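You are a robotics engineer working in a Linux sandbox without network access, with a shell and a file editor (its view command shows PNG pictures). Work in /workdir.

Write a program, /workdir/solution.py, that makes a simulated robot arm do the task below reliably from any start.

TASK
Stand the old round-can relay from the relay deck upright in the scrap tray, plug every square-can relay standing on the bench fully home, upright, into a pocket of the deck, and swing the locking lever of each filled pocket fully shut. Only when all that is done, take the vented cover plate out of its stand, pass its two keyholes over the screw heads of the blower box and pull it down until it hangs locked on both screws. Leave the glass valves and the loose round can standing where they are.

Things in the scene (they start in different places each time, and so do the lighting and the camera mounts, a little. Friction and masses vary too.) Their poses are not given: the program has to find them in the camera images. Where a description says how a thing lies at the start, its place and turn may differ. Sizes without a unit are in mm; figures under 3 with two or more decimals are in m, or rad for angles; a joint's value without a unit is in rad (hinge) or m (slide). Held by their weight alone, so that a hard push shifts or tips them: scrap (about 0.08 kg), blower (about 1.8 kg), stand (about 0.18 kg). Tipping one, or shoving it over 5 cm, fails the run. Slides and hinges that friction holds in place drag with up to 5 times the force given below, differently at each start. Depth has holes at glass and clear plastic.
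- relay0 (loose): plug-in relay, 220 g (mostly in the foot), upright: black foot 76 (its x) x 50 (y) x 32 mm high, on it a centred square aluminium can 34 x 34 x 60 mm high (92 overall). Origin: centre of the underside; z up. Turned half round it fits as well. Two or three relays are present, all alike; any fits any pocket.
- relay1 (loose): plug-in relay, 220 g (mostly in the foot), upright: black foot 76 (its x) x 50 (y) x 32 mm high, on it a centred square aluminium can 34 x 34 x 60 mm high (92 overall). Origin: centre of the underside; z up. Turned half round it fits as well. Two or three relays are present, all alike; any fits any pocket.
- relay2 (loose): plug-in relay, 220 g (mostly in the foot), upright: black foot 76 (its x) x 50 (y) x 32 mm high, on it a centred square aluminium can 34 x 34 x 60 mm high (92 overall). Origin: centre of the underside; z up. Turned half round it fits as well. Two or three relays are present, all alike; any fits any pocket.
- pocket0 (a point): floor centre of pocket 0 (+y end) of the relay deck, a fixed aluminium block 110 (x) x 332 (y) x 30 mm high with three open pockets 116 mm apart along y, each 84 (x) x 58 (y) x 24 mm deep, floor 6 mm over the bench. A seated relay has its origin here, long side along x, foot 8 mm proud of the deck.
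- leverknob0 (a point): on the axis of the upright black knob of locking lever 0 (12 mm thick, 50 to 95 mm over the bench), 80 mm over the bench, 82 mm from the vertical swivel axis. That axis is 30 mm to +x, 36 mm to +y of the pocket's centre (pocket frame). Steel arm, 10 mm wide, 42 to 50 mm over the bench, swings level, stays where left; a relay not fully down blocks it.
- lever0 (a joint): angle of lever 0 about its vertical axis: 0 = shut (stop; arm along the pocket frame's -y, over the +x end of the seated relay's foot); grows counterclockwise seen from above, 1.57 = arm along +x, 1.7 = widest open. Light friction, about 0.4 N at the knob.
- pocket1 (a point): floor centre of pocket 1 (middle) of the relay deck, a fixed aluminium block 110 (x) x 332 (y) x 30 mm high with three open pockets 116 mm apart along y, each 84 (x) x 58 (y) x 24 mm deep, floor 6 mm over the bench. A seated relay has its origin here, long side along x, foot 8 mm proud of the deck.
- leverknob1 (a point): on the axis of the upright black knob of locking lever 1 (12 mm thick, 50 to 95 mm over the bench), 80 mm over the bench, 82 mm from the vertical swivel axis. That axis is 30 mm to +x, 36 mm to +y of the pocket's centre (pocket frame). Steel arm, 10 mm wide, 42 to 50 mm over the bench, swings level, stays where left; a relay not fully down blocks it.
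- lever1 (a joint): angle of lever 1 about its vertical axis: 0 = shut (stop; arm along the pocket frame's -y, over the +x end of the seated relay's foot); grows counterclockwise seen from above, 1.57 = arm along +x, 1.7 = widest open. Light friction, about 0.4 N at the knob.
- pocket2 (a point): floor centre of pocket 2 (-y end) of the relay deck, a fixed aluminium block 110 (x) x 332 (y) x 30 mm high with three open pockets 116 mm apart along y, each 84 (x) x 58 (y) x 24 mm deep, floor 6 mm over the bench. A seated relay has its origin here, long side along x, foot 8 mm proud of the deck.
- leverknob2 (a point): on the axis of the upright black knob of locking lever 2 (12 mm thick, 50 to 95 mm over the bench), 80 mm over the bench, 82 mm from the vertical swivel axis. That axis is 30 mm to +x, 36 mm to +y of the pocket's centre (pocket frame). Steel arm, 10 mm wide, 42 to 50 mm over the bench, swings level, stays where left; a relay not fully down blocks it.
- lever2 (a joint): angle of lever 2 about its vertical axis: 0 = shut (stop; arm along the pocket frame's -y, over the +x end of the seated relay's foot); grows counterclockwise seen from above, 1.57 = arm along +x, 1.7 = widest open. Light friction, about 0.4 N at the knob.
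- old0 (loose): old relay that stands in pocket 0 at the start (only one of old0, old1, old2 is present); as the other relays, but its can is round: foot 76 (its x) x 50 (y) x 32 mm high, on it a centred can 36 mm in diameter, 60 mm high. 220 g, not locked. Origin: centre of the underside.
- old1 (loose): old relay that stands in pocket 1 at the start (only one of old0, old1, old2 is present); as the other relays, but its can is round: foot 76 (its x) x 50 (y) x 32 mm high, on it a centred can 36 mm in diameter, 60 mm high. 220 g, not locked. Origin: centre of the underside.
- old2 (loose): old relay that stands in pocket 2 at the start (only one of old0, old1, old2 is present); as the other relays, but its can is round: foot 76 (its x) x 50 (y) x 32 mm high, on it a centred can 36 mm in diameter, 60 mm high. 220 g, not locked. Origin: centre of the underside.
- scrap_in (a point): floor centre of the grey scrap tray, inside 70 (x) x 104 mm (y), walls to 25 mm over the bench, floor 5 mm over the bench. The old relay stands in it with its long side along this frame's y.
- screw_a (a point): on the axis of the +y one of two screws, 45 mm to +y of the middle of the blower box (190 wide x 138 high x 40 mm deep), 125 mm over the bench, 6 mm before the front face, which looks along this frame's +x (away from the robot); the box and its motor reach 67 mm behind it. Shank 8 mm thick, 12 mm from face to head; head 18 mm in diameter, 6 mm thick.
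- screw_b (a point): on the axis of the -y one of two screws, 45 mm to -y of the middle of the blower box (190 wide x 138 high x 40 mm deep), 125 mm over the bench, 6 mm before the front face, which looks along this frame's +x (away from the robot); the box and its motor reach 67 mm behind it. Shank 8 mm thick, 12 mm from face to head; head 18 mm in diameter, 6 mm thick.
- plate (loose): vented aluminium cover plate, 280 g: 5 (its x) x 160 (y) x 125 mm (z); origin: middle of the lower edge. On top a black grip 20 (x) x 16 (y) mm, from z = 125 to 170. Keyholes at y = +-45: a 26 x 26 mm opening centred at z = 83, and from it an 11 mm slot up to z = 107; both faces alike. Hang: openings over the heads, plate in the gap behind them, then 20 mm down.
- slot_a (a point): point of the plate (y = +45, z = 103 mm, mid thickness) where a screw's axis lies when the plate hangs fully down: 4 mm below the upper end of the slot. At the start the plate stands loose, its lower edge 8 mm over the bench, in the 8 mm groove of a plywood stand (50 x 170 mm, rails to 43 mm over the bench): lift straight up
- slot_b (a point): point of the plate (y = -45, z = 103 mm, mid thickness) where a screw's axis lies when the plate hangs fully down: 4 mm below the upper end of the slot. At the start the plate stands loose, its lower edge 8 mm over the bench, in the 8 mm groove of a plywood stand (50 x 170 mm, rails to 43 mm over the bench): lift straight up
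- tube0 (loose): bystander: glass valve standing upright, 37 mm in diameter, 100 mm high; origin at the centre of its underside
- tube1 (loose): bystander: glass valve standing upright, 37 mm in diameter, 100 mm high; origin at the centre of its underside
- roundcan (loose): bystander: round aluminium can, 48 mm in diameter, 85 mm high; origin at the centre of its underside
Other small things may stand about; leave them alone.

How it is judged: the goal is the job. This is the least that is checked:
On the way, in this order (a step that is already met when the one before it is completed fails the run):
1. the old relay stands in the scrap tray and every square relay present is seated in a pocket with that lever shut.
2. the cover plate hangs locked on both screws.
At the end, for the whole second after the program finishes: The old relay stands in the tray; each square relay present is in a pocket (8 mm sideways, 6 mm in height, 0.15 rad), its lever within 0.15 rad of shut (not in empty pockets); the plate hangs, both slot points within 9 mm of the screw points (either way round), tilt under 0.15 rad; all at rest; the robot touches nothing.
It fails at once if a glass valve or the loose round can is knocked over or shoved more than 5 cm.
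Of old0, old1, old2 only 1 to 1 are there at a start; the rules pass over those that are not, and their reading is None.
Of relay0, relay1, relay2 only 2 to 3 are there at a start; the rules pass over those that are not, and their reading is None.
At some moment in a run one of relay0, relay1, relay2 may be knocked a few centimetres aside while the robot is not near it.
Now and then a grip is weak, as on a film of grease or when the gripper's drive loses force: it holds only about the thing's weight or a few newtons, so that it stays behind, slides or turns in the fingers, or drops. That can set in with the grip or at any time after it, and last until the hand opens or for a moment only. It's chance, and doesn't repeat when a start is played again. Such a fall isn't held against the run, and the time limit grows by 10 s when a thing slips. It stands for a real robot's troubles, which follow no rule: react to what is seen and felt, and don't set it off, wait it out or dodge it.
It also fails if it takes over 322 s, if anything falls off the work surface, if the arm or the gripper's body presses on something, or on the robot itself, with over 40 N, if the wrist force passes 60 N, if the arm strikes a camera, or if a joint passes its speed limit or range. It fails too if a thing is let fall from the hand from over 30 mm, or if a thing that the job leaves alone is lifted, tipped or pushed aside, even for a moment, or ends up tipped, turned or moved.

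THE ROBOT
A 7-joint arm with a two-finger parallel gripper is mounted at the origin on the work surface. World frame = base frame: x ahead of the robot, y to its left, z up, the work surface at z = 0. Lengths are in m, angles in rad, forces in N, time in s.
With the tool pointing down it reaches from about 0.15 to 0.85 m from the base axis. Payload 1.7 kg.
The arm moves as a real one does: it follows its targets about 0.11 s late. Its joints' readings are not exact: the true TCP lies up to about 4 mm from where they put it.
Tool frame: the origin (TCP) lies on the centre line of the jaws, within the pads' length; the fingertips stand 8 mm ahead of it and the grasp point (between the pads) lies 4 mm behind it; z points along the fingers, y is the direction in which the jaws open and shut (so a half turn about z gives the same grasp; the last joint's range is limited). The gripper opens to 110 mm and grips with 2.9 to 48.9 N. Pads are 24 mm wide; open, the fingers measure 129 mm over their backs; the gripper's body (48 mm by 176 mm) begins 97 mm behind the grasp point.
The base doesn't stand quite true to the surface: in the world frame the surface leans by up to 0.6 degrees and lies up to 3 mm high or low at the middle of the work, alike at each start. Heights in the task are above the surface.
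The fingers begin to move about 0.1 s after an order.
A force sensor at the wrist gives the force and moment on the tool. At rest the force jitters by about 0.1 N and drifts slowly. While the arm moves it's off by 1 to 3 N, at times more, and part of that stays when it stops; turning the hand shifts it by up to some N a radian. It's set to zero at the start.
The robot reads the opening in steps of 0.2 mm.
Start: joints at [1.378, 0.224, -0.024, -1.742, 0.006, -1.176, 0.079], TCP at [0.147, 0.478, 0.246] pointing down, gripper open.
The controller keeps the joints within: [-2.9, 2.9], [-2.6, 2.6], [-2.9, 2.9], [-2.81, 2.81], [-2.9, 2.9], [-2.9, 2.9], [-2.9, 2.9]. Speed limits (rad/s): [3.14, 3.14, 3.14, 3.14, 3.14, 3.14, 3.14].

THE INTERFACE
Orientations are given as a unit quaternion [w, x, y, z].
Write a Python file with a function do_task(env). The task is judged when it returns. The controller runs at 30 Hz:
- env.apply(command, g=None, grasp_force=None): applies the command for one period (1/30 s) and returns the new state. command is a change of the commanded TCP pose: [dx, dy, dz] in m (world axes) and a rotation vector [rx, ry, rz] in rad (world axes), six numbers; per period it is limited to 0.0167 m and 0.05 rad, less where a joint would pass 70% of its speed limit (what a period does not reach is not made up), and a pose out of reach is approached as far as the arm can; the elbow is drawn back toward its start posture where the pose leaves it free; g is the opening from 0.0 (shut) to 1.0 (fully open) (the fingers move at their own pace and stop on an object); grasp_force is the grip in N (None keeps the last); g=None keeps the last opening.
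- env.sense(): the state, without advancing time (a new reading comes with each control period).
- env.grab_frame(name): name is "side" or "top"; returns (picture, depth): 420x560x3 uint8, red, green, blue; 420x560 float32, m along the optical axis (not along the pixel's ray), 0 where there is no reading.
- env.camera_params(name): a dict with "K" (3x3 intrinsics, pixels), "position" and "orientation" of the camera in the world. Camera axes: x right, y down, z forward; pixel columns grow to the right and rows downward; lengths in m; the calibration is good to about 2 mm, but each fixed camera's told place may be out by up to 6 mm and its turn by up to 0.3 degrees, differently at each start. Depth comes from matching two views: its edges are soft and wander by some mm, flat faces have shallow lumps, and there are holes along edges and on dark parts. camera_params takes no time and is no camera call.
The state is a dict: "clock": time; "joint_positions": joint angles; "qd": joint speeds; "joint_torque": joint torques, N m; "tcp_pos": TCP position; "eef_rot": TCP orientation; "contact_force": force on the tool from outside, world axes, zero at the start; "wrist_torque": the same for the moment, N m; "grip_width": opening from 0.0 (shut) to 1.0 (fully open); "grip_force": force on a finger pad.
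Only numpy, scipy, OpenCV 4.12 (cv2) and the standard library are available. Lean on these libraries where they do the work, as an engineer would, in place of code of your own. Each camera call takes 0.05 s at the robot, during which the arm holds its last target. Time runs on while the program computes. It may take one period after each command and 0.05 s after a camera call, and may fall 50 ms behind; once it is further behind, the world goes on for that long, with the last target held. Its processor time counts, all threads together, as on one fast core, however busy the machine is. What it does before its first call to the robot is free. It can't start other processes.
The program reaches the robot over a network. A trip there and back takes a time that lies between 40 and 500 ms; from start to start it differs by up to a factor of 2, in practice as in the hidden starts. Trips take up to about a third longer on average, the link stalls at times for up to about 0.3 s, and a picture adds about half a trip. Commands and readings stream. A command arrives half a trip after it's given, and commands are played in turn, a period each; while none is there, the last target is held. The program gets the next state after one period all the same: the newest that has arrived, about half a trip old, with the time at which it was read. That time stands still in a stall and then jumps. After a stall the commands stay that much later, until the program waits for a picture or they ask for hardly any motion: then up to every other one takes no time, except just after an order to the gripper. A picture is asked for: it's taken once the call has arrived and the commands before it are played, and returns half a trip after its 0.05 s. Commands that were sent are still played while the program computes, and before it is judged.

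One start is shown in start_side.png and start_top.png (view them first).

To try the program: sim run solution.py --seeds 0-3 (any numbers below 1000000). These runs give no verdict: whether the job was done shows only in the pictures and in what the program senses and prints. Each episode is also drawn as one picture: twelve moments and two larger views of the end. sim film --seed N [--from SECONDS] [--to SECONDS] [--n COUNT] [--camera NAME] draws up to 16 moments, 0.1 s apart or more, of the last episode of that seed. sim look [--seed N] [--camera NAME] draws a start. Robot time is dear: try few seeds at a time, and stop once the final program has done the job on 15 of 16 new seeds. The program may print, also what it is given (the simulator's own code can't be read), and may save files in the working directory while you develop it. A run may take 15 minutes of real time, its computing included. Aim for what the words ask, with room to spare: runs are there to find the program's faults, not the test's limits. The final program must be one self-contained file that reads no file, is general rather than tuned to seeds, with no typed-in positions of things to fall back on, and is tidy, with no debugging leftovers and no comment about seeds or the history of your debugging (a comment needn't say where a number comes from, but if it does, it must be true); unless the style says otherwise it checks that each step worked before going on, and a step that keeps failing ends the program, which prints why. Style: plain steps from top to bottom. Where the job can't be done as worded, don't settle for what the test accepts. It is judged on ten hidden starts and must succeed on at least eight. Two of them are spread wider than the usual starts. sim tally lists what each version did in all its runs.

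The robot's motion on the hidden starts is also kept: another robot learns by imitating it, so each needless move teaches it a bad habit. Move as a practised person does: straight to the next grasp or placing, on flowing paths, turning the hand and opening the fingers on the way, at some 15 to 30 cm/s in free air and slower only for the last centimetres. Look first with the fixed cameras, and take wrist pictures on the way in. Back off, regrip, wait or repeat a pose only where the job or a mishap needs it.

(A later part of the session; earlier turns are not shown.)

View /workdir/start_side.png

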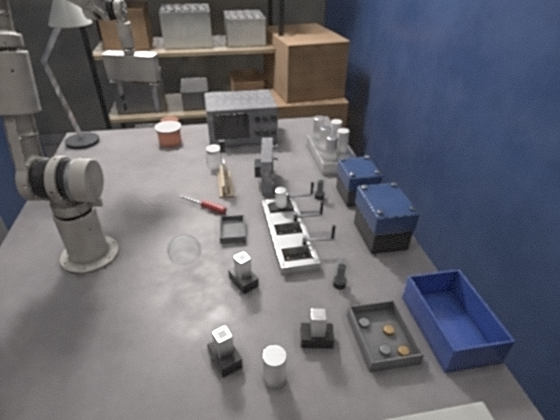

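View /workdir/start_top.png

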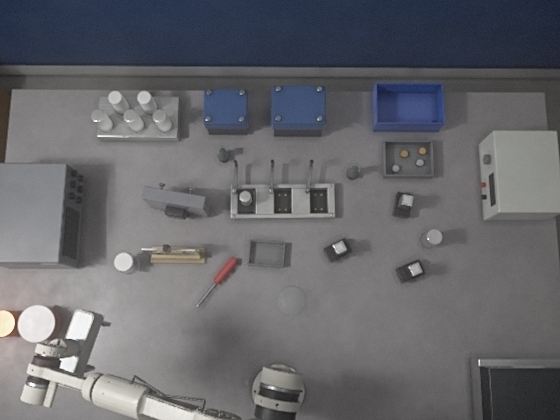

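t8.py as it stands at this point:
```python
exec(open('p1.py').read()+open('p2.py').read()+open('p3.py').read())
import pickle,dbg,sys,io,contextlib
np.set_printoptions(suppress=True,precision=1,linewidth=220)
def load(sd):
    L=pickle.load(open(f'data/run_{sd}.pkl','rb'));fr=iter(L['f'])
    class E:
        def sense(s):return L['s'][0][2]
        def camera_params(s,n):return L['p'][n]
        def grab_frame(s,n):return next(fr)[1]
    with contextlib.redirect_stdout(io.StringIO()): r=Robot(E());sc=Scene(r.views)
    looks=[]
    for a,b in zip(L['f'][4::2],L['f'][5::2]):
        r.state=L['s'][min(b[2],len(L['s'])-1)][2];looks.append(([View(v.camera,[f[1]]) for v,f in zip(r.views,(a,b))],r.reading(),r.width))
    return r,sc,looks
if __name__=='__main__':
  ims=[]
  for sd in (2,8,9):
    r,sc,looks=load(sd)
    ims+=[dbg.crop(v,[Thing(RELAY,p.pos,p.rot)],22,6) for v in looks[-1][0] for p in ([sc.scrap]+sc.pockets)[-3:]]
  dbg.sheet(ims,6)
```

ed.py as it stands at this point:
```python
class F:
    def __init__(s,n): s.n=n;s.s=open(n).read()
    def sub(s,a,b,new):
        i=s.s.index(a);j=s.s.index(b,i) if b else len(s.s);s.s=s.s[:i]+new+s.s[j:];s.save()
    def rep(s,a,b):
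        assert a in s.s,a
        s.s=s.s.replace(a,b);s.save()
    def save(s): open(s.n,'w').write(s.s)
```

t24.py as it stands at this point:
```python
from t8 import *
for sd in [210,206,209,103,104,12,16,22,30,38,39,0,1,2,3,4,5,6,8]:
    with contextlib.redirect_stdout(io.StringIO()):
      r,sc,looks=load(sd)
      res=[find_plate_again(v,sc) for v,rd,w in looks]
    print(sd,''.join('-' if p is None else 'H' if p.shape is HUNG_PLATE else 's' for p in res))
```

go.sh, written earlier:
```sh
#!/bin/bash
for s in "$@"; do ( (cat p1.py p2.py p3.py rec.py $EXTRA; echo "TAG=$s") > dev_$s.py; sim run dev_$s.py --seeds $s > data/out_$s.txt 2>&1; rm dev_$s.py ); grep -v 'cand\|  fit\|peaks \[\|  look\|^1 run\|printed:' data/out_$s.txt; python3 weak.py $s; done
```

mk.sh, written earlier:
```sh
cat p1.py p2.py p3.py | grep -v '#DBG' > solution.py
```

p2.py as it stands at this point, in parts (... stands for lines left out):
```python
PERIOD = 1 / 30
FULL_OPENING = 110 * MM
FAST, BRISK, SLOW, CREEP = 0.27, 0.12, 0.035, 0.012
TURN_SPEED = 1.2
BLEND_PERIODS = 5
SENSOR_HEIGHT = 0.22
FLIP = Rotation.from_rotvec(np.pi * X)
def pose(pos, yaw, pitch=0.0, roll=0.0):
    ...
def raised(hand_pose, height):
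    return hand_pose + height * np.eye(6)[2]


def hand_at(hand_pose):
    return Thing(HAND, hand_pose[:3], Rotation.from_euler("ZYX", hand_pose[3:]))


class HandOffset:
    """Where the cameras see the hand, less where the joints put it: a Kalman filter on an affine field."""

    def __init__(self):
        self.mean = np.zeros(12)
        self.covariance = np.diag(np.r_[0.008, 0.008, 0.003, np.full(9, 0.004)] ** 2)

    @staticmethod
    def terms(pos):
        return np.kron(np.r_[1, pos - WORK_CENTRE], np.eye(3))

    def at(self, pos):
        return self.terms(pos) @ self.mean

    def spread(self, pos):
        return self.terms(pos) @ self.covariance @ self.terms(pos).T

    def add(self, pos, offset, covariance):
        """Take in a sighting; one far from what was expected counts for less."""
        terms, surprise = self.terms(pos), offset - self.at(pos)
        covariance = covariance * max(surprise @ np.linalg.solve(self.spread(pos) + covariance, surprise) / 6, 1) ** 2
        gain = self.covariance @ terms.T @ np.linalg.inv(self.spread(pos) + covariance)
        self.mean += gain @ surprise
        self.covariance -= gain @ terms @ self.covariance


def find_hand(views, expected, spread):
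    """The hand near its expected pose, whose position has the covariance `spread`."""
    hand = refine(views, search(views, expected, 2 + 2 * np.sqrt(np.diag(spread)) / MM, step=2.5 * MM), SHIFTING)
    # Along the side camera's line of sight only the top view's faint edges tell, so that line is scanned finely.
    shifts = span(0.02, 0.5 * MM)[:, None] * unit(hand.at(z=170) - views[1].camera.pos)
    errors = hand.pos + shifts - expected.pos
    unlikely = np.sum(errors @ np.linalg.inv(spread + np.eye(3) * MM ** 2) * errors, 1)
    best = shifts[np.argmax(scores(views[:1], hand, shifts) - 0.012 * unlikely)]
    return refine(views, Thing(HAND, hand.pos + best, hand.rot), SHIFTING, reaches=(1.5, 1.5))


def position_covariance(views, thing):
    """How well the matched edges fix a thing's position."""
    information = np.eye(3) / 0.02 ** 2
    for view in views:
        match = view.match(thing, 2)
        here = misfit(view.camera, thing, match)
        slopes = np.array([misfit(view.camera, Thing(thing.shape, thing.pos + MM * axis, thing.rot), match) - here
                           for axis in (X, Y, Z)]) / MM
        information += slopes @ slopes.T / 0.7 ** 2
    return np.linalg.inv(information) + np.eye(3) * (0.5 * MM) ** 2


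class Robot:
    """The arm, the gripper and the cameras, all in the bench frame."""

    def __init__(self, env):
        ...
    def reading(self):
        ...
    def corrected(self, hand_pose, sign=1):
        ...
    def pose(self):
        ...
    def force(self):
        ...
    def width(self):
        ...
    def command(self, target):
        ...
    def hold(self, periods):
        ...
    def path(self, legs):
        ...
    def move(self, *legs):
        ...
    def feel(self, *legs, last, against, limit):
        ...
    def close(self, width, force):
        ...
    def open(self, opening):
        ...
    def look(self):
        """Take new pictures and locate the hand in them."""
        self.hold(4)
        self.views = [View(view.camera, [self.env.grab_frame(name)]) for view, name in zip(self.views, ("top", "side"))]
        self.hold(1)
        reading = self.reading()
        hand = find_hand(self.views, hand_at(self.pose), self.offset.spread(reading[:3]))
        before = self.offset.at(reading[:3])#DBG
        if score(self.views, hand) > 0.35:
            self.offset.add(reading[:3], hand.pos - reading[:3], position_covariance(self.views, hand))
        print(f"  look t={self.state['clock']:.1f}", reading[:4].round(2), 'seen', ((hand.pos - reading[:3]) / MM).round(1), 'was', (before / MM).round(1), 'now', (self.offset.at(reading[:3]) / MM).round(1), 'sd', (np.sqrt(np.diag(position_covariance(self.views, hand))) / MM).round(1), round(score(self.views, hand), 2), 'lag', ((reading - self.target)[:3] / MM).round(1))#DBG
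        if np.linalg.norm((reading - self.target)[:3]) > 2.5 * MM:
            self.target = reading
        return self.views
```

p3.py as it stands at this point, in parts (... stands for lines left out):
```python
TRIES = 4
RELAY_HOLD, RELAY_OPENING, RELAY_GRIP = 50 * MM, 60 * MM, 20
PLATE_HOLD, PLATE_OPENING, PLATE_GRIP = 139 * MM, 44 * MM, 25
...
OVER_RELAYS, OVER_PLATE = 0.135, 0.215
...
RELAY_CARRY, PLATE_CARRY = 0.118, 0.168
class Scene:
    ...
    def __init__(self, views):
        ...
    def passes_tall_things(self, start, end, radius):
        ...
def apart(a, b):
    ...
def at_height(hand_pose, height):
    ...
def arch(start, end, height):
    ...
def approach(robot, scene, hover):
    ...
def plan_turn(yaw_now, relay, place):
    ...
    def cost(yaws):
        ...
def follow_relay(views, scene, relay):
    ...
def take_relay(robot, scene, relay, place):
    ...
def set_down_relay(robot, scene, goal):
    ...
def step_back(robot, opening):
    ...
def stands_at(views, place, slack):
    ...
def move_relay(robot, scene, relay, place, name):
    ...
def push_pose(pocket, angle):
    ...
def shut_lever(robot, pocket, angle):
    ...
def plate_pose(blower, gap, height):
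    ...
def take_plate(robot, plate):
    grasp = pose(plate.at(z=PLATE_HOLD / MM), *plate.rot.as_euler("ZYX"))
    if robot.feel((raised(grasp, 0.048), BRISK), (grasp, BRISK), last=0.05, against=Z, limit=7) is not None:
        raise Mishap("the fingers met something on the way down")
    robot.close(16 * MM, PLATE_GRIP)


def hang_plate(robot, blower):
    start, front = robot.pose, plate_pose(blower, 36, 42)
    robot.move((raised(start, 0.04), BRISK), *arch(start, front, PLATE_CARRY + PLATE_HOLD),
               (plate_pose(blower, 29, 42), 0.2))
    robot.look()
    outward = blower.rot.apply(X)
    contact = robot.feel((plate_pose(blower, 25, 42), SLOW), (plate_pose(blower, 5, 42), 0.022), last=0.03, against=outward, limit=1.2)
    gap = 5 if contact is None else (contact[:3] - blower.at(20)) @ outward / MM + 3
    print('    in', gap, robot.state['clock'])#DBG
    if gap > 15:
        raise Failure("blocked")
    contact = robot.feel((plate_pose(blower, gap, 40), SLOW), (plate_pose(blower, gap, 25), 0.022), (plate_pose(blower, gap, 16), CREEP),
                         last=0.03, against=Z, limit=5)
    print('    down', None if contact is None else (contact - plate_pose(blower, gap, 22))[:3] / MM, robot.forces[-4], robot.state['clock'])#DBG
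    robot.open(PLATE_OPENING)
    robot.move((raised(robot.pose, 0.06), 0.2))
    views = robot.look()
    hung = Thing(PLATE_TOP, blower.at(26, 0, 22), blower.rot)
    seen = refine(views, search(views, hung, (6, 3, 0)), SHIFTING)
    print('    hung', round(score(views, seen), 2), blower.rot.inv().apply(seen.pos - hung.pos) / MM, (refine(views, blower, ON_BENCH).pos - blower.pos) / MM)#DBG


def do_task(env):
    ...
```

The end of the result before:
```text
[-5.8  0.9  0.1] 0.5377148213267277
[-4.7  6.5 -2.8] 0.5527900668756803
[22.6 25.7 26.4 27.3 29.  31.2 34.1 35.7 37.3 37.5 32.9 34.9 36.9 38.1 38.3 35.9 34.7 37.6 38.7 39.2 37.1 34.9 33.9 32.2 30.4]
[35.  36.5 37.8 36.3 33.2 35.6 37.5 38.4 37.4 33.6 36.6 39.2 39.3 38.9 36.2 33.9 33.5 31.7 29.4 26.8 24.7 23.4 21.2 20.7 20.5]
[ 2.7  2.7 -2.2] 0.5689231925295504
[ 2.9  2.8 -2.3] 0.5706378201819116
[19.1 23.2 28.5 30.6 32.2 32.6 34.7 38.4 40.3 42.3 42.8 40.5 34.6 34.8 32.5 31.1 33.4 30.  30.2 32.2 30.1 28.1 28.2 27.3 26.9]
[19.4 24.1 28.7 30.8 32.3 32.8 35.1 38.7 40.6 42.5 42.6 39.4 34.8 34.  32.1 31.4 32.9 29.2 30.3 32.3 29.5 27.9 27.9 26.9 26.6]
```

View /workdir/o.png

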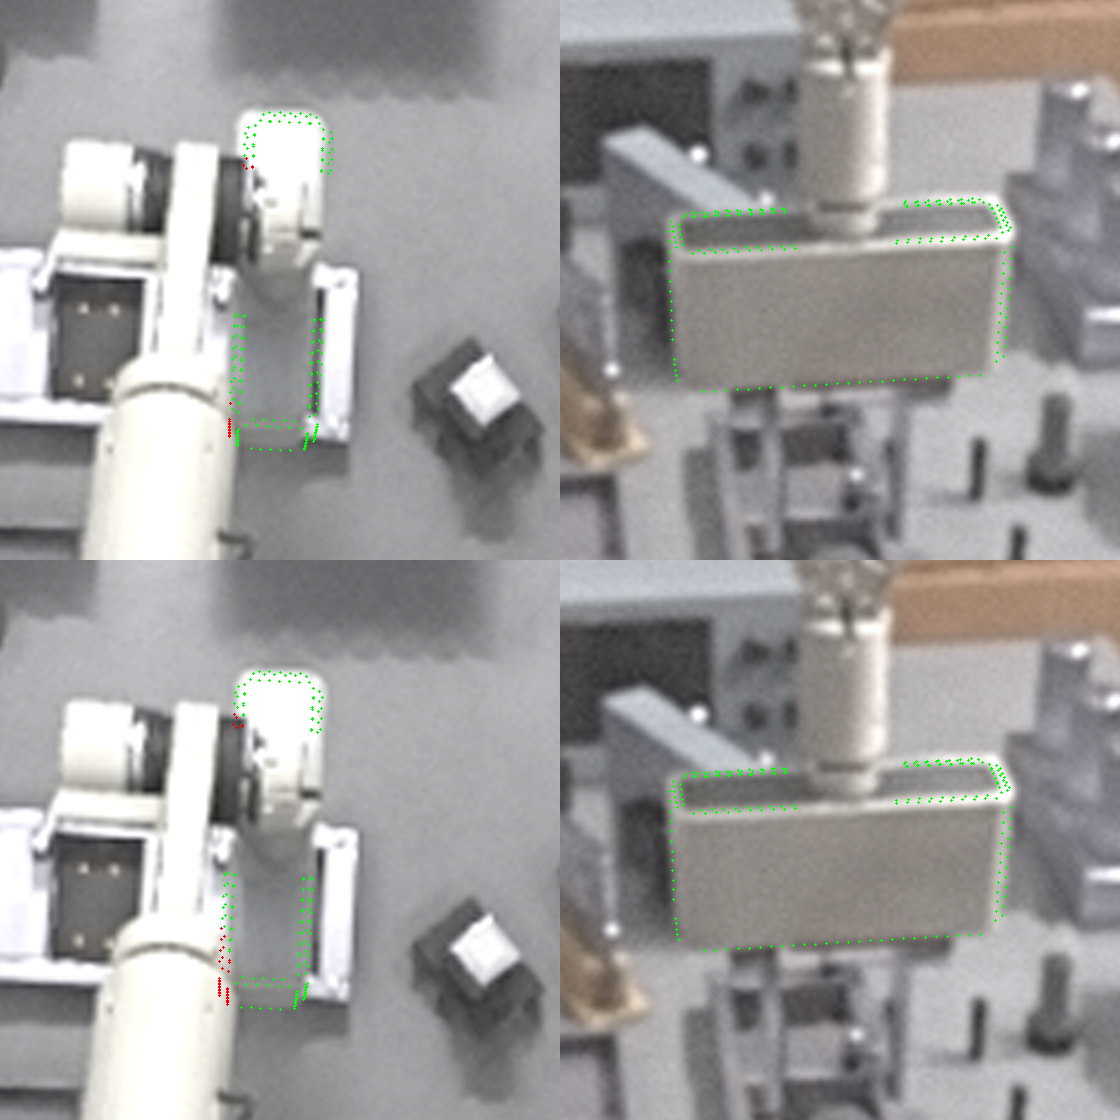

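```bash
cd /workdir && export OMP_NUM_THREADS=1 && cat > t26.py <<'E'
from t8 import *
res={}
for sd in [213,210,206,209,103,104,12,16,22,30,38,39,0,1,2,3,4,5,6]:
    with contextlib.redirect_stdout(io.StringIO()): r,sc,looks=load(sd)
    o=HandOffset();rows=[]
    for v,rd,w in looks:
        h=find_hand(v,hand_at(rd+pose(o.at(rd[:3]),0)),o.spread(rd[:3]))
        h,c=h if isinstance(h,tuple) else (h,position_covariance(v,h))
        if score(v,h)>.35:o.add(rd[:3],h.pos-rd[:3],c)
        rows.append((rd[:3],h.pos-rd[:3],o.at(rd[:3]),np.sqrt(c[1,1])))
    print(sd,'seen',np.array([x[1][1] for x in rows])/MM,'sd',np.array([x[3] for x in rows])/MM)
    print('    used',np.array([x[2][1] for x in rows])/MM,'fin',np.array([o.at(x[0])[1] for x in rows])/MM)
E
python3 t26.py > old26.txt; python3 - <<'E'
from ed import F
f=F('p2.py')
f.sub('class HandOffset','def position_covariance','''class HandOffset:
    """Where the cameras see the hand, less where the joints put it: an affine field fitted to the sightings."""

    def __init__(self):
        self.sightings, self.mean = [], np.zeros(12)
        self.prior = self.covariance = np.diag(np.r_[0.008, 0.008, 0.003, np.full(9, 0.004)] ** 2)

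    @staticmethod
    def terms(pos):
        return np.kron(np.r_[1, pos - WORK_CENTRE], np.eye(3))

    def at(self, pos):
        return self.terms(pos) @ self.mean

    def spread(self, pos):
        return self.terms(pos) @ self.covariance @ self.terms(pos).T

    def add(self, pos, offset, covariance):
        """Take in a sighting and fit afresh; sightings that disagree with the rest count for less."""
        whiten = np.linalg.inv(np.linalg.cholesky(covariance))
        self.sightings.append((whiten @ self.terms(pos), whiten @ offset))
        terms, offsets = map(np.array, zip(*self.sightings))
        weights = np.ones(len(terms))
        for _ in range(6):
            self.covariance = np.linalg.inv(np.linalg.inv(self.prior) + np.einsum("s,sij,sik", weights, terms, terms))
            self.mean = self.covariance @ np.einsum("s,sij,si", weights, terms, offsets)
            weights = 1 / np.maximum(np.linalg.norm(offsets - terms @ self.mean, axis=1) / 2, 1) ** 1.5


def find_hand(views, expected, spread):
    """The hand near an expected pose whose position has the covariance `spread`, and its own covariance."""
    hand = refine(views, search(views, expected, 2 + 2 * np.sqrt(np.diag(spread)) / MM, step=2.5 * MM), SHIFTING)
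    # Along the side camera's line of sight only the top view's faint edges tell, so that line is scanned
    # finely, and rival fits on it add to the doubt.
    sight, distances = unit(hand.at(z=170) - views[1].camera.pos), span(0.02, 0.5 * MM)
    shifts = np.outer(distances, sight)
    errors = hand.pos + shifts - expected.pos
    unlikely = np.sum(errors @ np.linalg.inv(spread + np.eye(3) * (2 * MM) ** 2) * errors, 1)
    evidence = scores(views[:1], hand, shifts) / 0.024 - unlikely / 2
    best = np.argmax(evidence)
    doubt = np.average((distances - distances[best]) ** 2, weights=np.exp(evidence - evidence[best]))
    hand = refine(views, Thing(HAND, hand.pos + shifts[best], hand.rot), SHIFTING, reaches=(1.5, 1.5))
    return hand, position_covariance(views, hand) + doubt * np.outer(sight, sight)


''')
f.rep("        hand = find_hand(self.views","        hand, covariance = find_hand(self.views")
f.rep("hand.pos - reading[:3], position_covariance(self.views, hand))","hand.pos - reading[:3], covariance)")
f.rep("np.diag(position_covariance(self.views, hand))","np.diag(covariance)")
f=F('p3.py')
f.sub("    standing = find_plate(views, scene.stand, span","def hang_plate",'''    if apart(seen.pos, hung.pos) < 8 * MM and score(views, seen) > 0.35 and is_solid(views, seen.at(z=160)):
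        return seen
    seen = find_plate(views, scene.stand, span(0.08, 0.04))
    upper_part = [seen.at(z=z) for z in (135, 150, 160)] + [seen.at(0, y, 115) for y in span(60, 30)]
    return seen if sum(is_solid(views, point) for point in upper_part) > 1 else None


''')
E
python3 t26.py > new26.txt; paste -d'\n' <(paste -d'\n' - - <old26.txt | grep used | sed 's/^ /O/') <(grep seen new26.txt) <(grep used new26.txt); python3 t24.py | tr '\n' ' '
```

```text
O   used [0.9 1.1 2.1 3.5 0.4 0.4 1.3] fin [2.3 2.7 2.9 3.2 1.6 1.2 1.3]
213 seen [0.9 6.  4.7 3.9 8.1 8.7 9.1] sd [3.6 1.3 0.9 1.  1.9 1.3 1.3]
    used [0.9 5.3 4.9 4.4 6.9 8.1 8.5] fin [5.9 5.2 4.7 4.2 7.9 8.5 8.5]
O   used [-2.8 -1.3 -0.4 -0.2] fin [-0.9 -0.7 -0.2 -0.2]
210 seen [-2.8  0.5  0.9  0.2] sd [3.8 2.4 1.7 1.6]
    used [-2.9 -0.6  0.3  0.2] fin [0.1 0.1 0.2 0.2]
O   used [4.3 2.6 2.7 2.6 2.2 1.6 1.4 4.1 1.6 4.7 4.8 4.9] fin [3.7 2.5 2.5 2.5 1.8 1.7 1.7 3.8 1.7 4.4 4.8 4.9]
206 seen [4.3 2.3 2.8 2.4 2.1 1.4 1.2 4.5 2.  3.6 4.  4.9] sd [1.  1.  1.  1.  1.3 0.8 0.8 0.9 0.9 1.5 1.3 1.3]
    used [4.1 2.9 2.8 2.7 2.3 1.7 1.5 4.  1.7 4.5 4.6 4.7] fin [3.6 2.4 2.5 2.4 1.8 1.7 1.7 3.7 1.7 4.3 4.7 4.7]
O   used [ 1.4  1.4  1.6 -1.3 -1.1 -2.1  3.3  2.9  2.7] fin [ 1.4  1.4  1.3 -1.3 -1.1 -2.1  3.   2.8  2.7]
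209 seen [ 1.4  1.3  4.3 -2.  -1.3 -1.9  3.6  3.   1.9] sd [4.7 3.4 2.2 1.2 1.  1.  2.3 2.7 2.3]
    used [-0.5  0.4  2.5 -0.8 -1.  -1.8  2.3  2.   1.8] fin [ 0.7  0.8  0.7 -1.2 -1.  -1.7  1.9  1.8  1.8]
O   used [14.  14.  13.6 12.9 14.9 15.8 15.4] fin [14.2 13.3 13.2 12.9 14.9 15.4 15.4]
103 seen [14.1 15.9 13.2 12.3 15.3 16.  14.7] sd [1.  1.8 1.3 0.9 1.6 1.4 1.5]
    used [13.9 14.2 13.7 12.8 14.6 15.5 15.3] fin [14.1 13.1 13.1 12.8 14.8 15.2 15.3]
O   used [5.5 4.5 4.2 4.  3.7 6.7 8.8 8.9] fin [5.8 4.1 4.1 4.1 3.  7.4 8.9 8.9]
104 seen [5.6 3.6 3.7 3.3 3.6 7.6 9.4 9. ] sd [1.  1.7 1.9 1.5 1.4 1.7 1.2 1.1]
    used [5.3 5.  4.8 4.4 4.1 5.8 8.  8.4] fin [5.7 4.6 4.7 4.6 3.4 7.3 8.4 8.4]
O   used [6.  5.9 4.5 3.9 8.7 8.5 8.3] fin [6.3 5.  3.9 4.  8.1 8.3 8.3]
12 seen [6.1 5.9 3.9 3.2 9.3 7.6 7.6] sd [1.  1.8 2.9 1.8 1.8 1.7 1.6]
    used [5.8 5.6 4.4 3.5 7.7 7.9 7.8] fin [6.  4.8 4.1 3.9 7.5 7.8 7.8]
O   used [-1.5 -1.2 -0.9  0.2 -0.3 -0.1] fin [-0.6 -0.9 -1.2  0.5 -0.2 -0.1]
16 seen [-1.5 -1.2 -0.7  1.   0.3  0. ] sd [0.9 1.8 1.7 1.5 1.1 1.1]
    used [-1.5 -1.1 -0.9 -0.3 -0.4 -0.2] fin [-0.6 -0.8 -1.   0.2 -0.3 -0.2]
O   used [1.8 1.7 1.  3.2 2.9 2.8] fin [1.6 1.4 1.1 2.5 2.8 2.8]
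22 seen [1.8 1.7 0.5 3.2 1.7 2.8] sd [1.3 1.  0.9 2.2 2.9 1.5]
    used [1.4 1.6 1.  2.5 2.6 2.6] fin [1.4 1.3 1.  2.2 2.7 2.6]
O   used [2.6 0.5 0.  1.4 0.3 3.3 4.1 4.7] fin [ 2.9  0.3 -0.2  2.1 -0.   4.4  4.6  4.7]
30 seen [ 2.6 -0.2 -0.1  1.3  1.2  1.6  6.5  5.3] sd [0.9 1.7 1.8 1.6 1.4 2.9 2.1 1.5]
    used [2.4 1.7 1.  1.6 0.8 1.6 3.  3.8] fin [2.6 0.8 0.6 2.1 0.9 3.3 3.7 3.8]
O   used [ 8.2  7.8  6.9  6.3 10.   9.8  9.4] fin [8.2 7.6 6.5 6.4 9.6 9.3 9.4]
38 seen [ 8.2  7.6  6.5  6.  11.   9.7  8. ] sd [1.  1.5 1.6 1.7 2.2 1.3 1.3]
    used [8.  7.8 7.1 6.2 8.8 9.5 9. ] fin [8.1 7.3 6.7 6.3 8.6 9.  9. ]
O   used [2.7 0.4 1.9 5.5 5.6 5.7] fin [3.3 0.7 1.6 5.6 5.6 5.7]
39 seen [2.7 0.  2.7 6.2 5.9 5.7] sd [1.5 1.5 1.7 1.7 1.6 1.9]
    used [2.4 0.9 1.7 4.7 5.  5.2] fin [3.3 1.2 1.9 5.1 5.2 5.2]
O   used [4.6 3.7 2.9 5.7 5.8 6. ] fin [4.2 3.6 2.9 5.6 6.  6. ]
0 seen [4.7 3.2 2.7 5.6 5.3 6.4] sd [1.1 1.3 0.9 1.7 1.7 1.5]
    used [4.3 3.8 2.8 5.4 5.5 5.8] fin [4.1 3.7 2.8 5.5 5.8 5.8]
O   used [ 9.8  8.8  7.7  9.6  7.5  9.1  6.9  8.6  9.9 10.5 10.4] fin [ 9.5  8.6  7.9  9.4  7.4  9.   6.9  8.5  9.7 10.4 10.4]
1 seen [ 9.9  8.2  7.7  9.6  7.6  8.8  6.8  8.5 10.3  9.8 10.2] sd [1.  1.5 1.2 1.  0.9 1.2 1.  0.9 1.2 1.3 1.2]
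    used [ 9.7  9.   8.   9.4  7.5  9.   6.9  8.5  9.8 10.3 10.3] fin [ 9.4  8.6  7.9  9.4  7.4  8.9  7.   8.5  9.6 10.3 10.3]
O   used [8.8 5.9 6.2 9. ] fin [8.2 6.  6.3 9. ]
2 seen [8.8 5.6 6.  8.3] sd [1.  1.  1.2 1.8]
    used [8.6 6.1 6.4 8.5] fin [7.8 6.1 6.4 8.5]
O   used [1.  1.  0.1 0.9 0.3 0.6 2.7 3.3 3.3] fin [0.7 1.7 0.  1.1 0.  0.6 2.8 3.3 3.3]
3 seen [ 1.1  1.2 -0.7  1.4  0.1  0.3  3.5  3.6  3.4] sd [1.3 1.7 1.1 1.  1.2 0.9 2.  2.2 2.1]
    used [1.  0.9 0.1 0.8 0.3 0.4 2.2 2.8 2.9] fin [ 0.6  1.6  0.1  1.  -0.   0.5  2.6  2.9  2.9]
O   used [4.8 4.6 4.4 3.7 1.9 1.8 1.7 2.1 5.  4.6 5.3 5. ] fin [4.1 4.  4.1 2.7 1.9 1.8 1.9 2.4 4.5 4.4 5.2 5. ]
4 seen [4.8 4.4 4.2 3.1 1.4 1.7 1.6 2.5 4.3 4.1 4.6 4.5] sd [1.3 1.  0.9 1.8 0.8 0.8 0.8 0.9 1.5 1.4 1.4 1.4]
    used [4.4 4.4 4.3 4.2 2.2 2.  1.8 2.1 4.6 4.5 4.8 4.7] fin [3.7 3.7 3.7 2.6 1.9 2.  1.9 2.2 4.3 4.4 4.8 4.7]
O   used [4.4 3.1 3.8 3.9 4.  4.1 4.6 5.2] fin [4.6 3.6 3.9 3.9 3.9 4.5 5.2 5.2]
5 seen [4.5 2.8 4.1 4.1 4.2 3.9 7.2 6.1] sd [1.  1.  1.  0.8 1.  1.7 1.6 1.5]
    used [4.4 3.1 3.6 3.9 3.8 4.2 4.8 5.2] fin [4.6 3.6 3.7 4.  3.6 4.6 5.2 5.2]
O   used [5.9 3.1 6.  4.9 4.9 3.4 4.5 3.5 6.6 7.6 7.4] fin [6.  3.3 5.9 4.5 4.8 3.5 4.5 3.5 6.4 7.5 7.4]
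6 seen [5.9 2.7 6.7 5.1 4.3 3.3 4.3 3.8 7.  6.8 7.1] sd [0.9 0.9 0.9 1.4 1.7 1.  1.1 1.  1.4 1.6 1.5]
    used [5.8 3.4 5.7 4.9 5.1 3.6 4.5 3.7 6.1 7.  7. ] fin [5.7 3.8 5.7 4.5 4.8 3.8 4.8 3.8 6.2 7.1 7. ]
210 ss-H 206 ssssssssss-H 209 sssssss-H 103 HHsss-H 104 ssssss-H 12 sssss-H 16 ssss-H 22 ssss-H 30 ssssss-H 38 sssssHH 39 ssss-H 0 ssss-H 1 sssssssss-H 2 ssss 3 sssssss-H 4 ssssssssss-H 5 ssssssHH 6 sssssssss-H 8 sssss-----
```

```bash
cd /workdir && export OMP_NUM_THREADS=1 && python3 - <<'E'
from ed import F
f=F('p3.py')
f.sub("def find_plate_again","def hang_plate",'''def find_plate_again(views, scene):
    """The plate as it shows in its stand or on the screws, or None."""
    seen = find_plate(views, scene.stand, span(0.08, 0.04))
    upper_part = [seen.at(z=z) for z in (135, 150, 160)] + [seen.at(0, y, 115) for y in span(60, 30)]
    if sum(is_solid(views, point) for point in upper_part) > 1:
        return seen
    hung = Thing(HUNG_PLATE, scene.blower.at(26) + HUNG_HEIGHT * Z, scene.blower.rot)
    seen = refine(views, search(views, hung, (4, 2, 10), step=2 * MM), [0, 2])
    print('    hung', round(score(views, seen), 2), hung.local(seen.pos) / MM)#DBG
    there = apart(seen.pos, hung.pos) < 8 * MM and score(views, seen) > 0.35 and is_solid(views, seen.at(z=160))
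    return seen if there else None


''')
E
python3 t24.py | tr '\n' ' '; sh mk.sh; awk 'length>120' solution.py; grep -n 'DBG\|seed\|Kalman' solution.py; sim run solution.py --seeds 220-225
```

```text
210 ss-H 206 ssssssssss-H 209 sssssss-H 103 sssss-H 104 ssssss-H 12 sssss-H 16 ssss-H 22 ssss-H 30 ssssss-H 38 sssssHH 39 ssss-H 0 ssss-H 1 sssssssss-H 2 ssss 3 sssssss-H 4 ssssssssss-H 5 ssssssHH 6 sssssssss-H 8 sssss----- seed 220: ran (61.47 s, 1.98 s of it while the program computed)
  peaks (forces smoothed over 0.04 s; joint_speed as a share of its limit): {'wrist_N': 25.83, 'joint_speed': 0.46}
  printed:
    A square relay has moved by 63 mm
    Done: the old relay is in the tray, 3 relays are locked and the plate hangs.
seed 221: ran (63.17 s, 1.43 s of it while the program computed)
  peaks (forces smoothed over 0.04 s; joint_speed as a share of its limit): {'wrist_N': 22.95, 'joint_speed': 0.36}
  printed:
    Trouble with a square relay: it slipped out of the fingers
    Done: the old relay is in the tray, 3 relays are locked and the plate hangs.
seed 222: ran (62.85 s, 1.44 s of it while the program computed)
  peaks (forces smoothed over 0.04 s; joint_speed as a share of its limit): {'wrist_N': 25.01, 'joint_speed': 0.46}
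  printed:
    Trouble with the plate: the grip went slack
    Done: the old relay is in the tray, 3 relays are locked and the plate hangs.
seed 223: stopped at 23.17 s: the force at the wrist passed 60 N (23.17 s, 2.02 s of it while the program computed)
  peaks (forces smoothed over 0.04 s; joint_speed as a share of its limit): {'wrist_N': 61.05, 'joint_speed': 0.3}
  printed:
    A square relay has moved by 30 mm
seed 224: ran (47.78 s, 1.84 s of it while the program computed)
  peaks (forces smoothed over 0.04 s; joint_speed as a share of its limit): {'wrist_N': 16.41, 'joint_speed': 0.51}
  printed:
    A square relay has moved by 38 mm
    Done: the old relay is in the tray, 2 relays are locked and the plate hangs.
seed 225: ran (53.66 s, 1.86 s of it while the program computed)
  peaks (forces smoothed over 0.04 s; joint_speed as a share of its limit): {'wrist_N': 15.16, 'joint_speed': 0.45}
  printed:
    A square relay has moved by 61 mm
    Trouble with a square relay: it slipped out of the fingers
    Done: the old relay is in the tray, 2 relays are locked and the plate hangs.
seed 220 drawn, picture: /workdir/pics/film_112_220.png
seed 221 drawn, picture: /workdir/pics/film_112_221.png
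seed 222 drawn, picture: /workdir/pics/film_112_222.png
seed 223 drawn, picture: /workdir/pics/film_112_223.png
seed 224 drawn, picture: /workdir/pics/film_112_224.png
seed 225 drawn, picture: /workdir/pics/film_112_225.png
6 run
```

View /workdir/pics/film_112_223.png

```bash
cd /workdir && export OMP_NUM_THREADS=1 && ./go.sh 223 >/dev/null; grep -v 'cand\|peaks \[' data/out_223.txt
```

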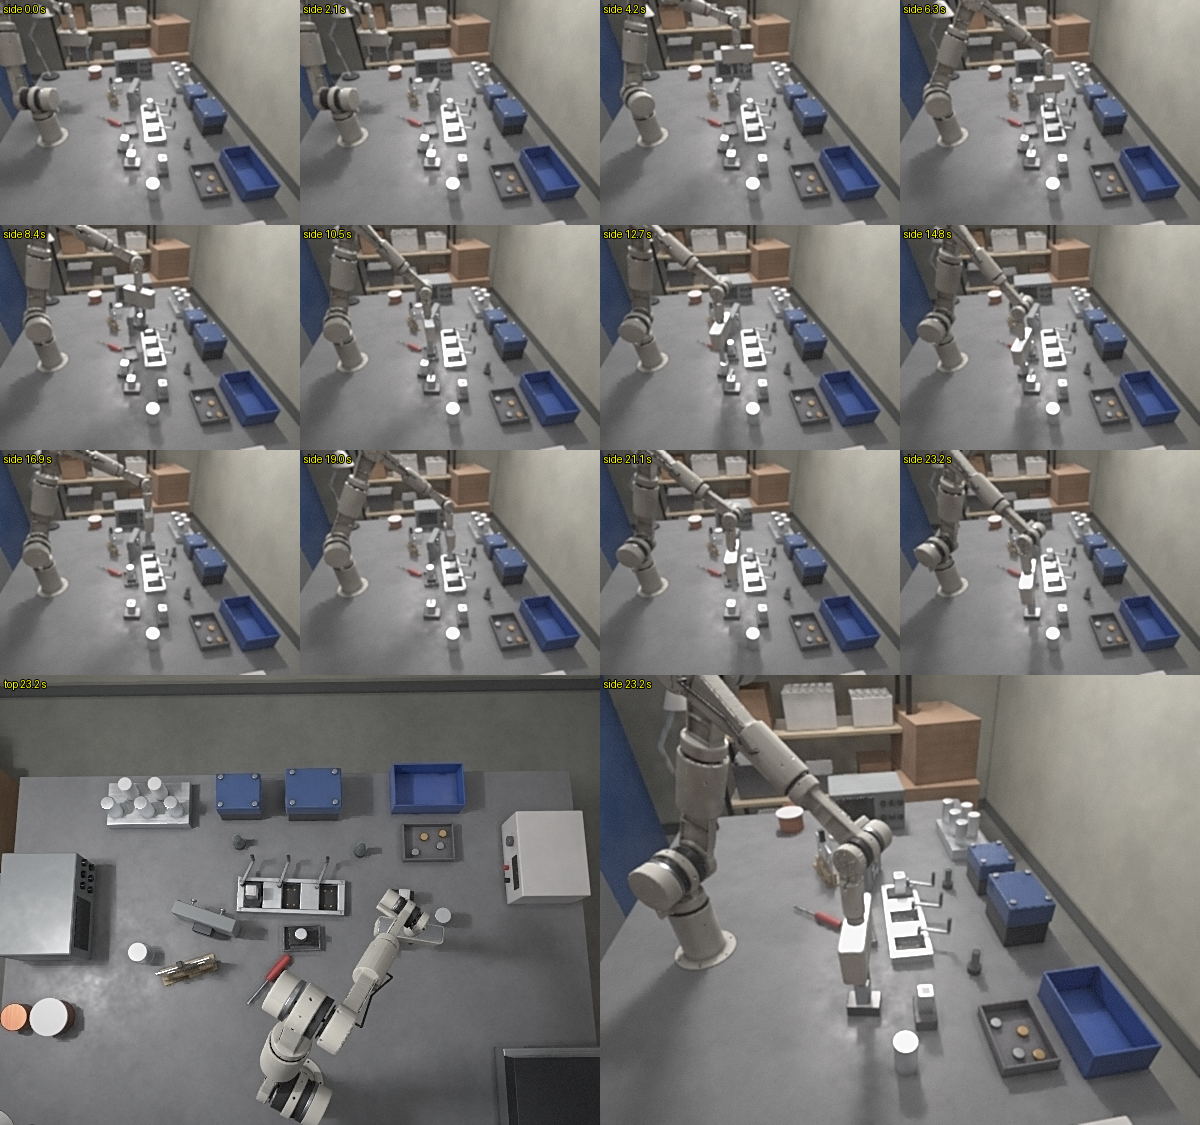

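```text
seed 223: ran (70.18 s, 1.98 s of it while the program computed)
  peaks (forces smoothed over 0.04 s; joint_speed as a share of its limit): {'wrist_N': 30.12, 'joint_speed': 0.45}
  printed:
      look t=5.2 [0.57 0.14 0.12 1.53] seen [ 2.3 11.7  0.4] was [0. 0. 0.] now [ 2.3 11.5  0.4] sd [0.6 0.9 0.7] 0.57 lag [ 0.3 -0.   0.5]
        contact [0.123 0.133 1.102] 10.8083
      look t=13.2 [ 0.39 -0.17  0.12 -0.35] seen [3.3 9.3 1.1] was [ 2.2 11.4  0.4] now [ 3.1 10.1  0.6] sd [0.6 1.3 1.1] 0.47 lag [0.2 0.4 0.2]
        follow 0.5 [0.173 0.961 0.   ] 0.019
        contact [ 0.146  0.012 -1.305] 18.7583
      look t=21.9 [ 0.42 -0.28  0.12 -0.21] seen [ 4.   9.  -0.3] was [3.3 9.9 0.6] now [3.7 9.3 0.2] sd [0.6 1.  1. ] 0.5 lag [0.3 0.5 0.2]
        follow 0.39 [-0.556  0.218  0.   ] 0.015
          gaps [0.065 0.101]
          gaps [-0.011  0.111]
          gaps [-0.484 -0.102]
          gaps [-0.204  0.009]
          gaps [-0.213 -0.063]
          gaps [-0.467 -0.187]
          gaps [-0.23  0.06]
          gaps [-0.413  0.111]
          gaps [-0.412  0.114]
        KNOCKED [(0.47, array([ -2., -32.,   0.])), (0.5, array([-1.,  0.,  0.]))]
        contact [ 0.168  0.03  -1.012] 28.0667
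      look t=31.1 [ 0.55 -0.33  0.12 -0.09] seen [ 4.  10.2  2.2] was [3.8 9.3 0.1] now [4.  9.9 0.9] sd [0.6 1.1 1.3] 0.51 lag [0.5 0.6 0.4]
        follow 0.6 [-0.382  0.225  0.   ] 0.007
        contact [ 0.6   -0.237  6.009] 36.1583
    Trouble with a square relay: it was not felt to reach the floor
        MISHAP 36.4583 [ 0.561 -0.091  0.061 -1.613  0.     0.   ]
      look t=38.0 [ 0.56 -0.1   0.14 -1.61] seen [ 3.5 10.  -1.1] was [ 3.2 10.5  0.8] now [ 3.3 10.3 -0. ] sd [0.6 0.9 0.7] 0.55 lag [ 0.4 -0.   0.3]
        stands 0.62 [ 3.1    4.286 -3.737]
          gaps [-0.238 -0.02 ]
        lid 2.5749303197701163
        lever 1.16 [-2.193 -0.1    0.564] 46.3667
        lever 1.24 [-2.465 -0.058  0.542] 49.3333
        lever 1.2 [-2.695  0.467  0.571] 52.3333
      look t=55.5 [0.34 0.32 0.2  0.29] seen [ 2.2 13.4 -0.9] was [ 1.7 11.1  0.2] now [ 2.2 11.7 -0.2] sd [0.6 2.3 1.2] 0.46 lag [ 0.4 -0.6  0.5]
        stands 0.8 [ 0.73  -1.312  2.611]
          gaps [-0.002 -0.011]
        stands 0.74 [-1.182  1.048  3.042]
          gaps [-0.007 -0.007]
        stands 0.78 [-2.893  3.676 -3.191]
          gaps [-0.004 -0.014]
        stands 0.73 [ 3.534  2.694 -2.214]
          gaps [ 0.01  -0.018]
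    Trouble with the plate: it slipped out of the fingers
      look t=58.8 [0.34 0.32 0.24 0.29] seen [ 0.5 11.1 -0.3] was [ 2.2 11.7 -0.3] now [ 1.4 11.5 -0.3] sd [0.6 2.8 1.2] 0.45 lag [-0.  -0.   0.4]
          gaps [-0.095 -0.006]
          gaps [-0.241 -0.003]
          gaps [-0.231  0.005]
          gaps [-0.009  0.003]
          gaps [-0.042  0.001]
          gaps [-0.17   0.008]
          gaps [-0.223 -0.037]
          gaps [-0.241 -0.068]
      look t=63.6 [ 0.53  0.25  0.18 -0.33] seen [ 0.6 10.4  0.2] was [ 1.9 11.5 -0.2] now [ 1.5 11.5 -0.2] sd [0.7 2.1 1.2] 0.46 lag [ 0.2 -0.   0.1]
        in 5 65.0917
        down [  0.187  -0.273 -20.439] 66.9583
      look t=68.8 [ 0.51  0.26  0.23 -0.33] seen [ 1.2 11.2  0.5] was [ 1.4 11.5 -0.2] now [ 1.4 11.5 -0.1] sd [0.6 2.1 1.2] 0.45 lag [-0.  -0.   0.5]
          gaps [-0.516  0.277]
          gaps [-0.501  0.317]
          gaps [-0.486  0.344]
          gaps [-0.54   0.208]
          gaps [-0.547  0.234]
          gaps [-0.538  0.236]
          gaps [-0.161  0.235]
          gaps [0.091 0.234]
        hung 0.63 [0.019 2.    1.062]
          gaps [-0.229 -0.003]
    Done: the old relay is in the tray, 3 relays are locked and the plate hangs.
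seed 223 drawn, picture: /workdir/pics/film_113_223.png
1 run
```

```bash
cd /workdir && export OMP_NUM_THREADS=1 && cat > t27.py <<'E'
from t8 import *
from multiprocessing import Pool
def surf():
    P,N=[],[]
    for q in range(4):
        t=about_z(q*np.pi/2)
        for y,z in product((-8,0,8),(45,55,65,75,83)): P.append(t.apply([17,y,z]));N.append(t.apply(X))
    for x,y in product((-8,0,8),repeat=2):P.append([x,y,92]);N.append(Z)
    return MM*np.array(P),np.array(N)
P,N=surf()
def res(views,t):
    out=[]
    for v in views:
        p=t.pos+t.rot.apply(P);f=np.sum(t.rot.apply(N)*unit(v.camera.pos-p),1)>0.35;p=p[f]
        d=sample(v.depth,np.round(v.camera.project(p[None])))[0]
        out.append(np.where(d>0,d-(p-v.camera.pos)@v.camera.matrix[:,2],np.nan))
    return out
def one(sd):
    out=[]
    with contextlib.redirect_stdout(io.StringIO()):
      r,sc,looks=load(sd)
      for rel in sc.relays:
        L=[v for v,rd,w in looks if apart(rd,rel.pos)<0.02 and rd[2]<0.135]
        if not L: continue
        views=L[0]
        fits=[refine(views,search(views,Thing(SHADED_RELAY,rel.at(x,y),rel.rot),(12,12,0),1.5,0.15,4*MM),ON_BENCH) for x,y in product(span(72,24),repeat=2)]
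        fits=[f for f in fits if all(apart(f.pos,o.pos)>0.04 for o in sc.other_relays(rel))]
        out.append((sd,res(sc.first_views,rel),[(f.pos-rel.pos,wrap(f.yaw-rel.yaw,np.pi),score(views,f),score(views,Thing(RELAY,f.pos,f.rot)),is_solid(views,f.at(z=90)),res(views,f)) for f in fits]))
    return out
with Pool(4) as p: A=sum(p.map(one,[223,213,206,209,103,104,12,16,22,30,38,39,0,1,2,3,4,5,6,7,8,9]),[])
pickle.dump(A,open('data/rivals.pkl','wb'))
E
python3 t27.py; cat > t28.py <<'E'
import pickle,numpy as np,warnings;warnings.simplefilter('ignore')
A=pickle.load(open('data/rivals.pkl','rb'))
def ag(r,tol=.015,hid=-.06,k=4):
    r=np.concatenate(r);r=r[r>hid];return (np.exp(-(r/tol)**2).sum())/(len(r)+k),len(r)
for sd,first,F in A:
    T=[f for f in F if np.linalg.norm(f[0])<.006 and abs(f[1])<.15 and f[2]>.4]
    t=max(T or F,key=lambda f:f[2]);R=[f for f in F if np.linalg.norm(f[0]-t[0])>.009]
    b=max(R,key=lambda f:f[2]);c=max(R,key=lambda f:f[2]+.4*ag(f[5])[0])
    print(f"{sd:4d} first {np.nanmedian(first[0])*1e3:4.0f} {np.nanmedian(first[1])*1e3:4.0f} | true e{t[2]:.2f} a{ag(t[5])[0]:.2f} n{ag(t[5])[1]:2d} {np.nanmedian(t[5][1])*1e3:4.0f} | rival e{b[2]:.2f} a{ag(b[5])[0]:.2f} | margin {t[2]-b[2]:.2f} -> {t[2]+.4*ag(t[5])[0]-c[2]-.4*ag(c[5])[0]:.2f} at {np.linalg.norm(c[0]-t[0])*1e3:.0f}  m {t[2]+.4*ag(t[5])[0]:.2f} {c[2]+.4*ag(c[5])[0]:.2f}")
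E
python3 t28.py
```

```text
 223 first    7   -1 | true e0.49 a0.52 n25   -6 | rival e0.48 a0.25 | margin 0.02 -> 0.12 at 14  m 0.70 0.58
 223 first   12   -3 | true e0.61 a0.55 n21   -6 | rival e0.50 a0.23 | margin 0.11 -> 0.24 at 13  m 0.83 0.59
 223 first   15   -2 | true e0.50 a0.47 n22  -10 | rival e0.48 a0.11 | margin 0.03 -> 0.17 at 31  m 0.69 0.52
 213 first    3   -7 | true e0.60 a0.50 n39   -8 | rival e0.49 a0.68 | margin 0.10 -> 0.02 at 12  m 0.80 0.78
 213 first    5  -10 | true e0.62 a0.56 n38  -10 | rival e0.44 a0.36 | margin 0.18 -> 0.24 at 20  m 0.84 0.60
 213 first   10  -10 | true e0.58 a0.43 n21  -11 | rival e0.46 a0.05 | margin 0.13 -> 0.18 at 12  m 0.76 0.58
 206 first    8   -7 | true e0.51 a0.68 n24   -7 | rival e0.43 a0.33 | margin 0.08 -> 0.22 at 23  m 0.78 0.56
 206 first    7   -5 | true e0.60 a0.60 n24   -7 | rival e0.44 a0.46 | margin 0.17 -> 0.21 at 11  m 0.84 0.63
 206 first    6   -7 | true e0.64 a0.43 n29  -12 | rival e0.49 a0.05 | margin 0.15 -> 0.19 at 16  m 0.81 0.61
 209 first    0  -10 | true e0.60 a0.20 n19  -19 | rival e0.46 a0.59 | margin 0.13 -> -0.02 at 13  m 0.68 0.70
 209 first   -2  -11 | true e0.59 a0.35 n24  -13 | rival e0.52 a0.14 | margin 0.07 -> 0.16 at 89  m 0.73 0.57
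 209 first    7  -14 | true e0.54 a0.43 n20  -15 | rival e0.38 a0.00 | margin 0.16 -> 0.19 at 15  m 0.71 0.52
 103 first   19  -15 | true e0.55 a0.28 n21  -17 | rival e0.46 a0.44 | margin 0.09 -> 0.03 at 22  m 0.67 0.64
 103 first    9  -18 | true e0.59 a0.11 n22  -22 | rival e0.43 a0.04 | margin 0.15 -> -0.03 at 15  m 0.63 0.66
 103 first    8  -19 | true e0.60 a0.17 n38  -20 | rival e0.45 a0.57 | margin 0.15 -> -0.01 at 17  m 0.67 0.68
 104 first   -3   -6 | true e0.69 a0.31 n20  -14 | rival e0.45 a0.52 | margin 0.24 -> 0.16 at 17  m 0.81 0.66
 104 first    4   -9 | true e0.71 a0.25 n18  -18 | rival e0.51 a0.33 | margin 0.20 -> 0.17 at 16  m 0.81 0.64
  12 first    4    0 | true e0.69 a0.79 n22    0 | rival e0.47 a0.42 | margin 0.21 -> 0.36 at 13  m 1.01 0.64
  12 first    1   -2 | true e0.64 a0.67 n29   -3 | rival e0.45 a0.37 | margin 0.19 -> 0.23 at 12  m 0.91 0.68
  12 first    9    3 | true e0.65 a0.59 n19   -4 | rival e0.55 a0.17 | margin 0.10 -> 0.27 at 16  m 0.89 0.62
  16 first    4   -2 | true e0.57 a0.47 n23   -9 | rival e0.45 a0.29 | margin 0.12 -> 0.13 at 13  m 0.76 0.63
  16 first    8   -0 | true e0.60 a0.49 n24   -7 | rival e0.46 a0.16 | margin 0.14 -> 0.19 at 13  m 0.80 0.60
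  22 first    5   -4 | true e0.50 a0.53 n22   -8 | rival e0.41 a0.00 | margin 0.09 -> 0.15 at 15  m 0.71 0.57
  22 first    3   -3 | true e0.56 a0.45 n23   -9 | rival e0.50 a0.41 | margin 0.06 -> 0.08 at 10  m 0.74 0.67
  30 first   -1   -7 | true e0.64 a0.44 n22  -12 | rival e0.48 a0.31 | margin 0.16 -> 0.15 at 14  m 0.81 0.66
  30 first   -0  -10 | true e0.59 a0.50 n24  -11 | rival e0.45 a0.52 | margin 0.13 -> 0.13 at 11  m 0.79 0.66
  30 first    4   -8 | true e0.59 a0.37 n19  -14 | rival e0.47 a0.29 | margin 0.12 -> 0.13 at 18  m 0.74 0.61
  38 first   -1   -3 | true e0.65 a0.49 n24   -9 | rival e0.44 a0.28 | margin 0.21 -> 0.28 at 17  m 0.84 0.56
  38 first    2   -6 | true e0.61 a0.71 n38   -5 | rival e0.44 a0.54 | margin 0.17 -> 0.24 at 13  m 0.89 0.65
  38 first    2  -10 | true e0.65 a0.23 n22  -17 | rival e0.47 a0.22 | margin 0.17 -> 0.12 at 13  m 0.74 0.63
  39 first    3   -8 | true e0.56 a0.46 n24   -9 | rival e0.44 a0.45 | margin 0.12 -> 0.13 at 109  m 0.75 0.62
  39 first   -1  -10 | true e0.55 a0.32 n20  -15 | rival e0.42 a0.16 | margin 0.12 -> 0.11 at 17  m 0.67 0.57
   0 first   -7   -4 | true e0.64 a0.52 n23   -8 | rival e0.54 a0.21 | margin 0.10 -> 0.23 at 24  m 0.85 0.63
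   0 first   -3    2 | true e0.59 a0.79 n33    0 | rival e0.41 a0.40 | margin 0.18 -> 0.33 at 16  m 0.90 0.57
   1 first   -4   -7 | true e0.47 a0.64 n24   -8 | rival e0.39 a0.28 | margin 0.08 -> 0.14 at 14  m 0.73 0.59
   1 first   -2   -8 | true e0.56 a0.43 n22  -12 | rival e0.45 a0.34 | margin 0.11 -> 0.13 at 14  m 0.74 0.61
   1 first    7   -6 | true e0.46 a0.52 n23   -8 | rival e0.34 a0.43 | margin 0.13 -> 0.14 at 13  m 0.67 0.53
   2 first  -13    0 | true e0.67 a0.71 n38   -2 | rival e0.54 a0.26 | margin 0.13 -> 0.31 at 22  m 0.95 0.65
   2 first   -1   -3 | true e0.63 a0.58 n23   -6 | rival e0.53 a0.37 | margin 0.10 -> 0.18 at 17  m 0.86 0.68
   3 first    2   -3 | true e0.61 a0.54 n22   -6 | rival e0.48 a0.04 | margin 0.13 -> 0.32 at 23  m 0.83 0.51
   3 first   -3   -2 | true e0.59 a0.46 n20  -10 | rival e0.46 a0.00 | margin 0.13 -> 0.21 at 17  m 0.78 0.56
   4 first    1   -6 | true e0.59 a0.70 n39   -5 | rival e0.40 a0.00 | margin 0.19 -> 0.34 at 16  m 0.87 0.54
   4 first    6   -6 | true e0.54 a0.60 n24   -9 | rival e0.41 a0.74 | margin 0.13 -> 0.08 at 10  m 0.78 0.71
   4 first   -0   -5 | true e0.61 a0.48 n24  -10 | rival e0.48 a0.51 | margin 0.13 -> 0.12 at 20  m 0.81 0.69
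   5 first    8   -7 | true e0.60 a0.68 n24   -5 | rival e0.38 a0.54 | margin 0.22 -> 0.28 at 15  m 0.87 0.60
   5 first    9   -8 | true e0.64 a0.48 n20  -10 | rival e0.55 a0.30 | margin 0.09 -> 0.16 at 22  m 0.83 0.67
   6 first    4   -5 | true e0.62 a0.10 n 4 -122 | rival e0.37 a0.00 | margin 0.25 -> 0.18 at 24  m 0.66 0.48
   6 first   -2   -6 | true e0.59 a0.43 n24  -10 | rival e0.43 a0.10 | margin 0.17 -> 0.19 at 11  m 0.76 0.58
   6 first    2   -6 | true e0.54 a0.43 n18  -11 | rival e0.44 a0.31 | margin 0.10 -> 0.14 at 20  m 0.71 0.56
   7 first    2   -5 | true e0.64 a0.43 n19  -11 | rival e0.53 a0.30 | margin 0.10 -> 0.16 at 14  m 0.81 0.65
   7 first    6   -6 | true e0.54 a0.75 n33   -6 | rival e0.34 a0.07 | margin 0.20 -> 0.47 at 18  m 0.84 0.38
   7 first    7   -7 | true e0.54 a0.57 n38   -7 | rival e0.44 a0.50 | margin 0.10 -> 0.12 at 15  m 0.77 0.65
   8 first   -7  -12 | true e0.60 a0.46 n24  -12 | rival e0.43 a0.47 | margin 0.17 -> 0.08 at 11  m 0.79 0.71
   8 first   -1   -8 | true e0.60 a0.46 n25  -10 | rival e0.47 a0.42 | margin 0.13 -> 0.15 at 17  m 0.78 0.63
   9 first   -2   -9 | true e0.64 a0.55 n24  -11 | rival e0.51 a0.52 | margin 0.14 -> 0.14 at 16  m 0.86 0.72
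```

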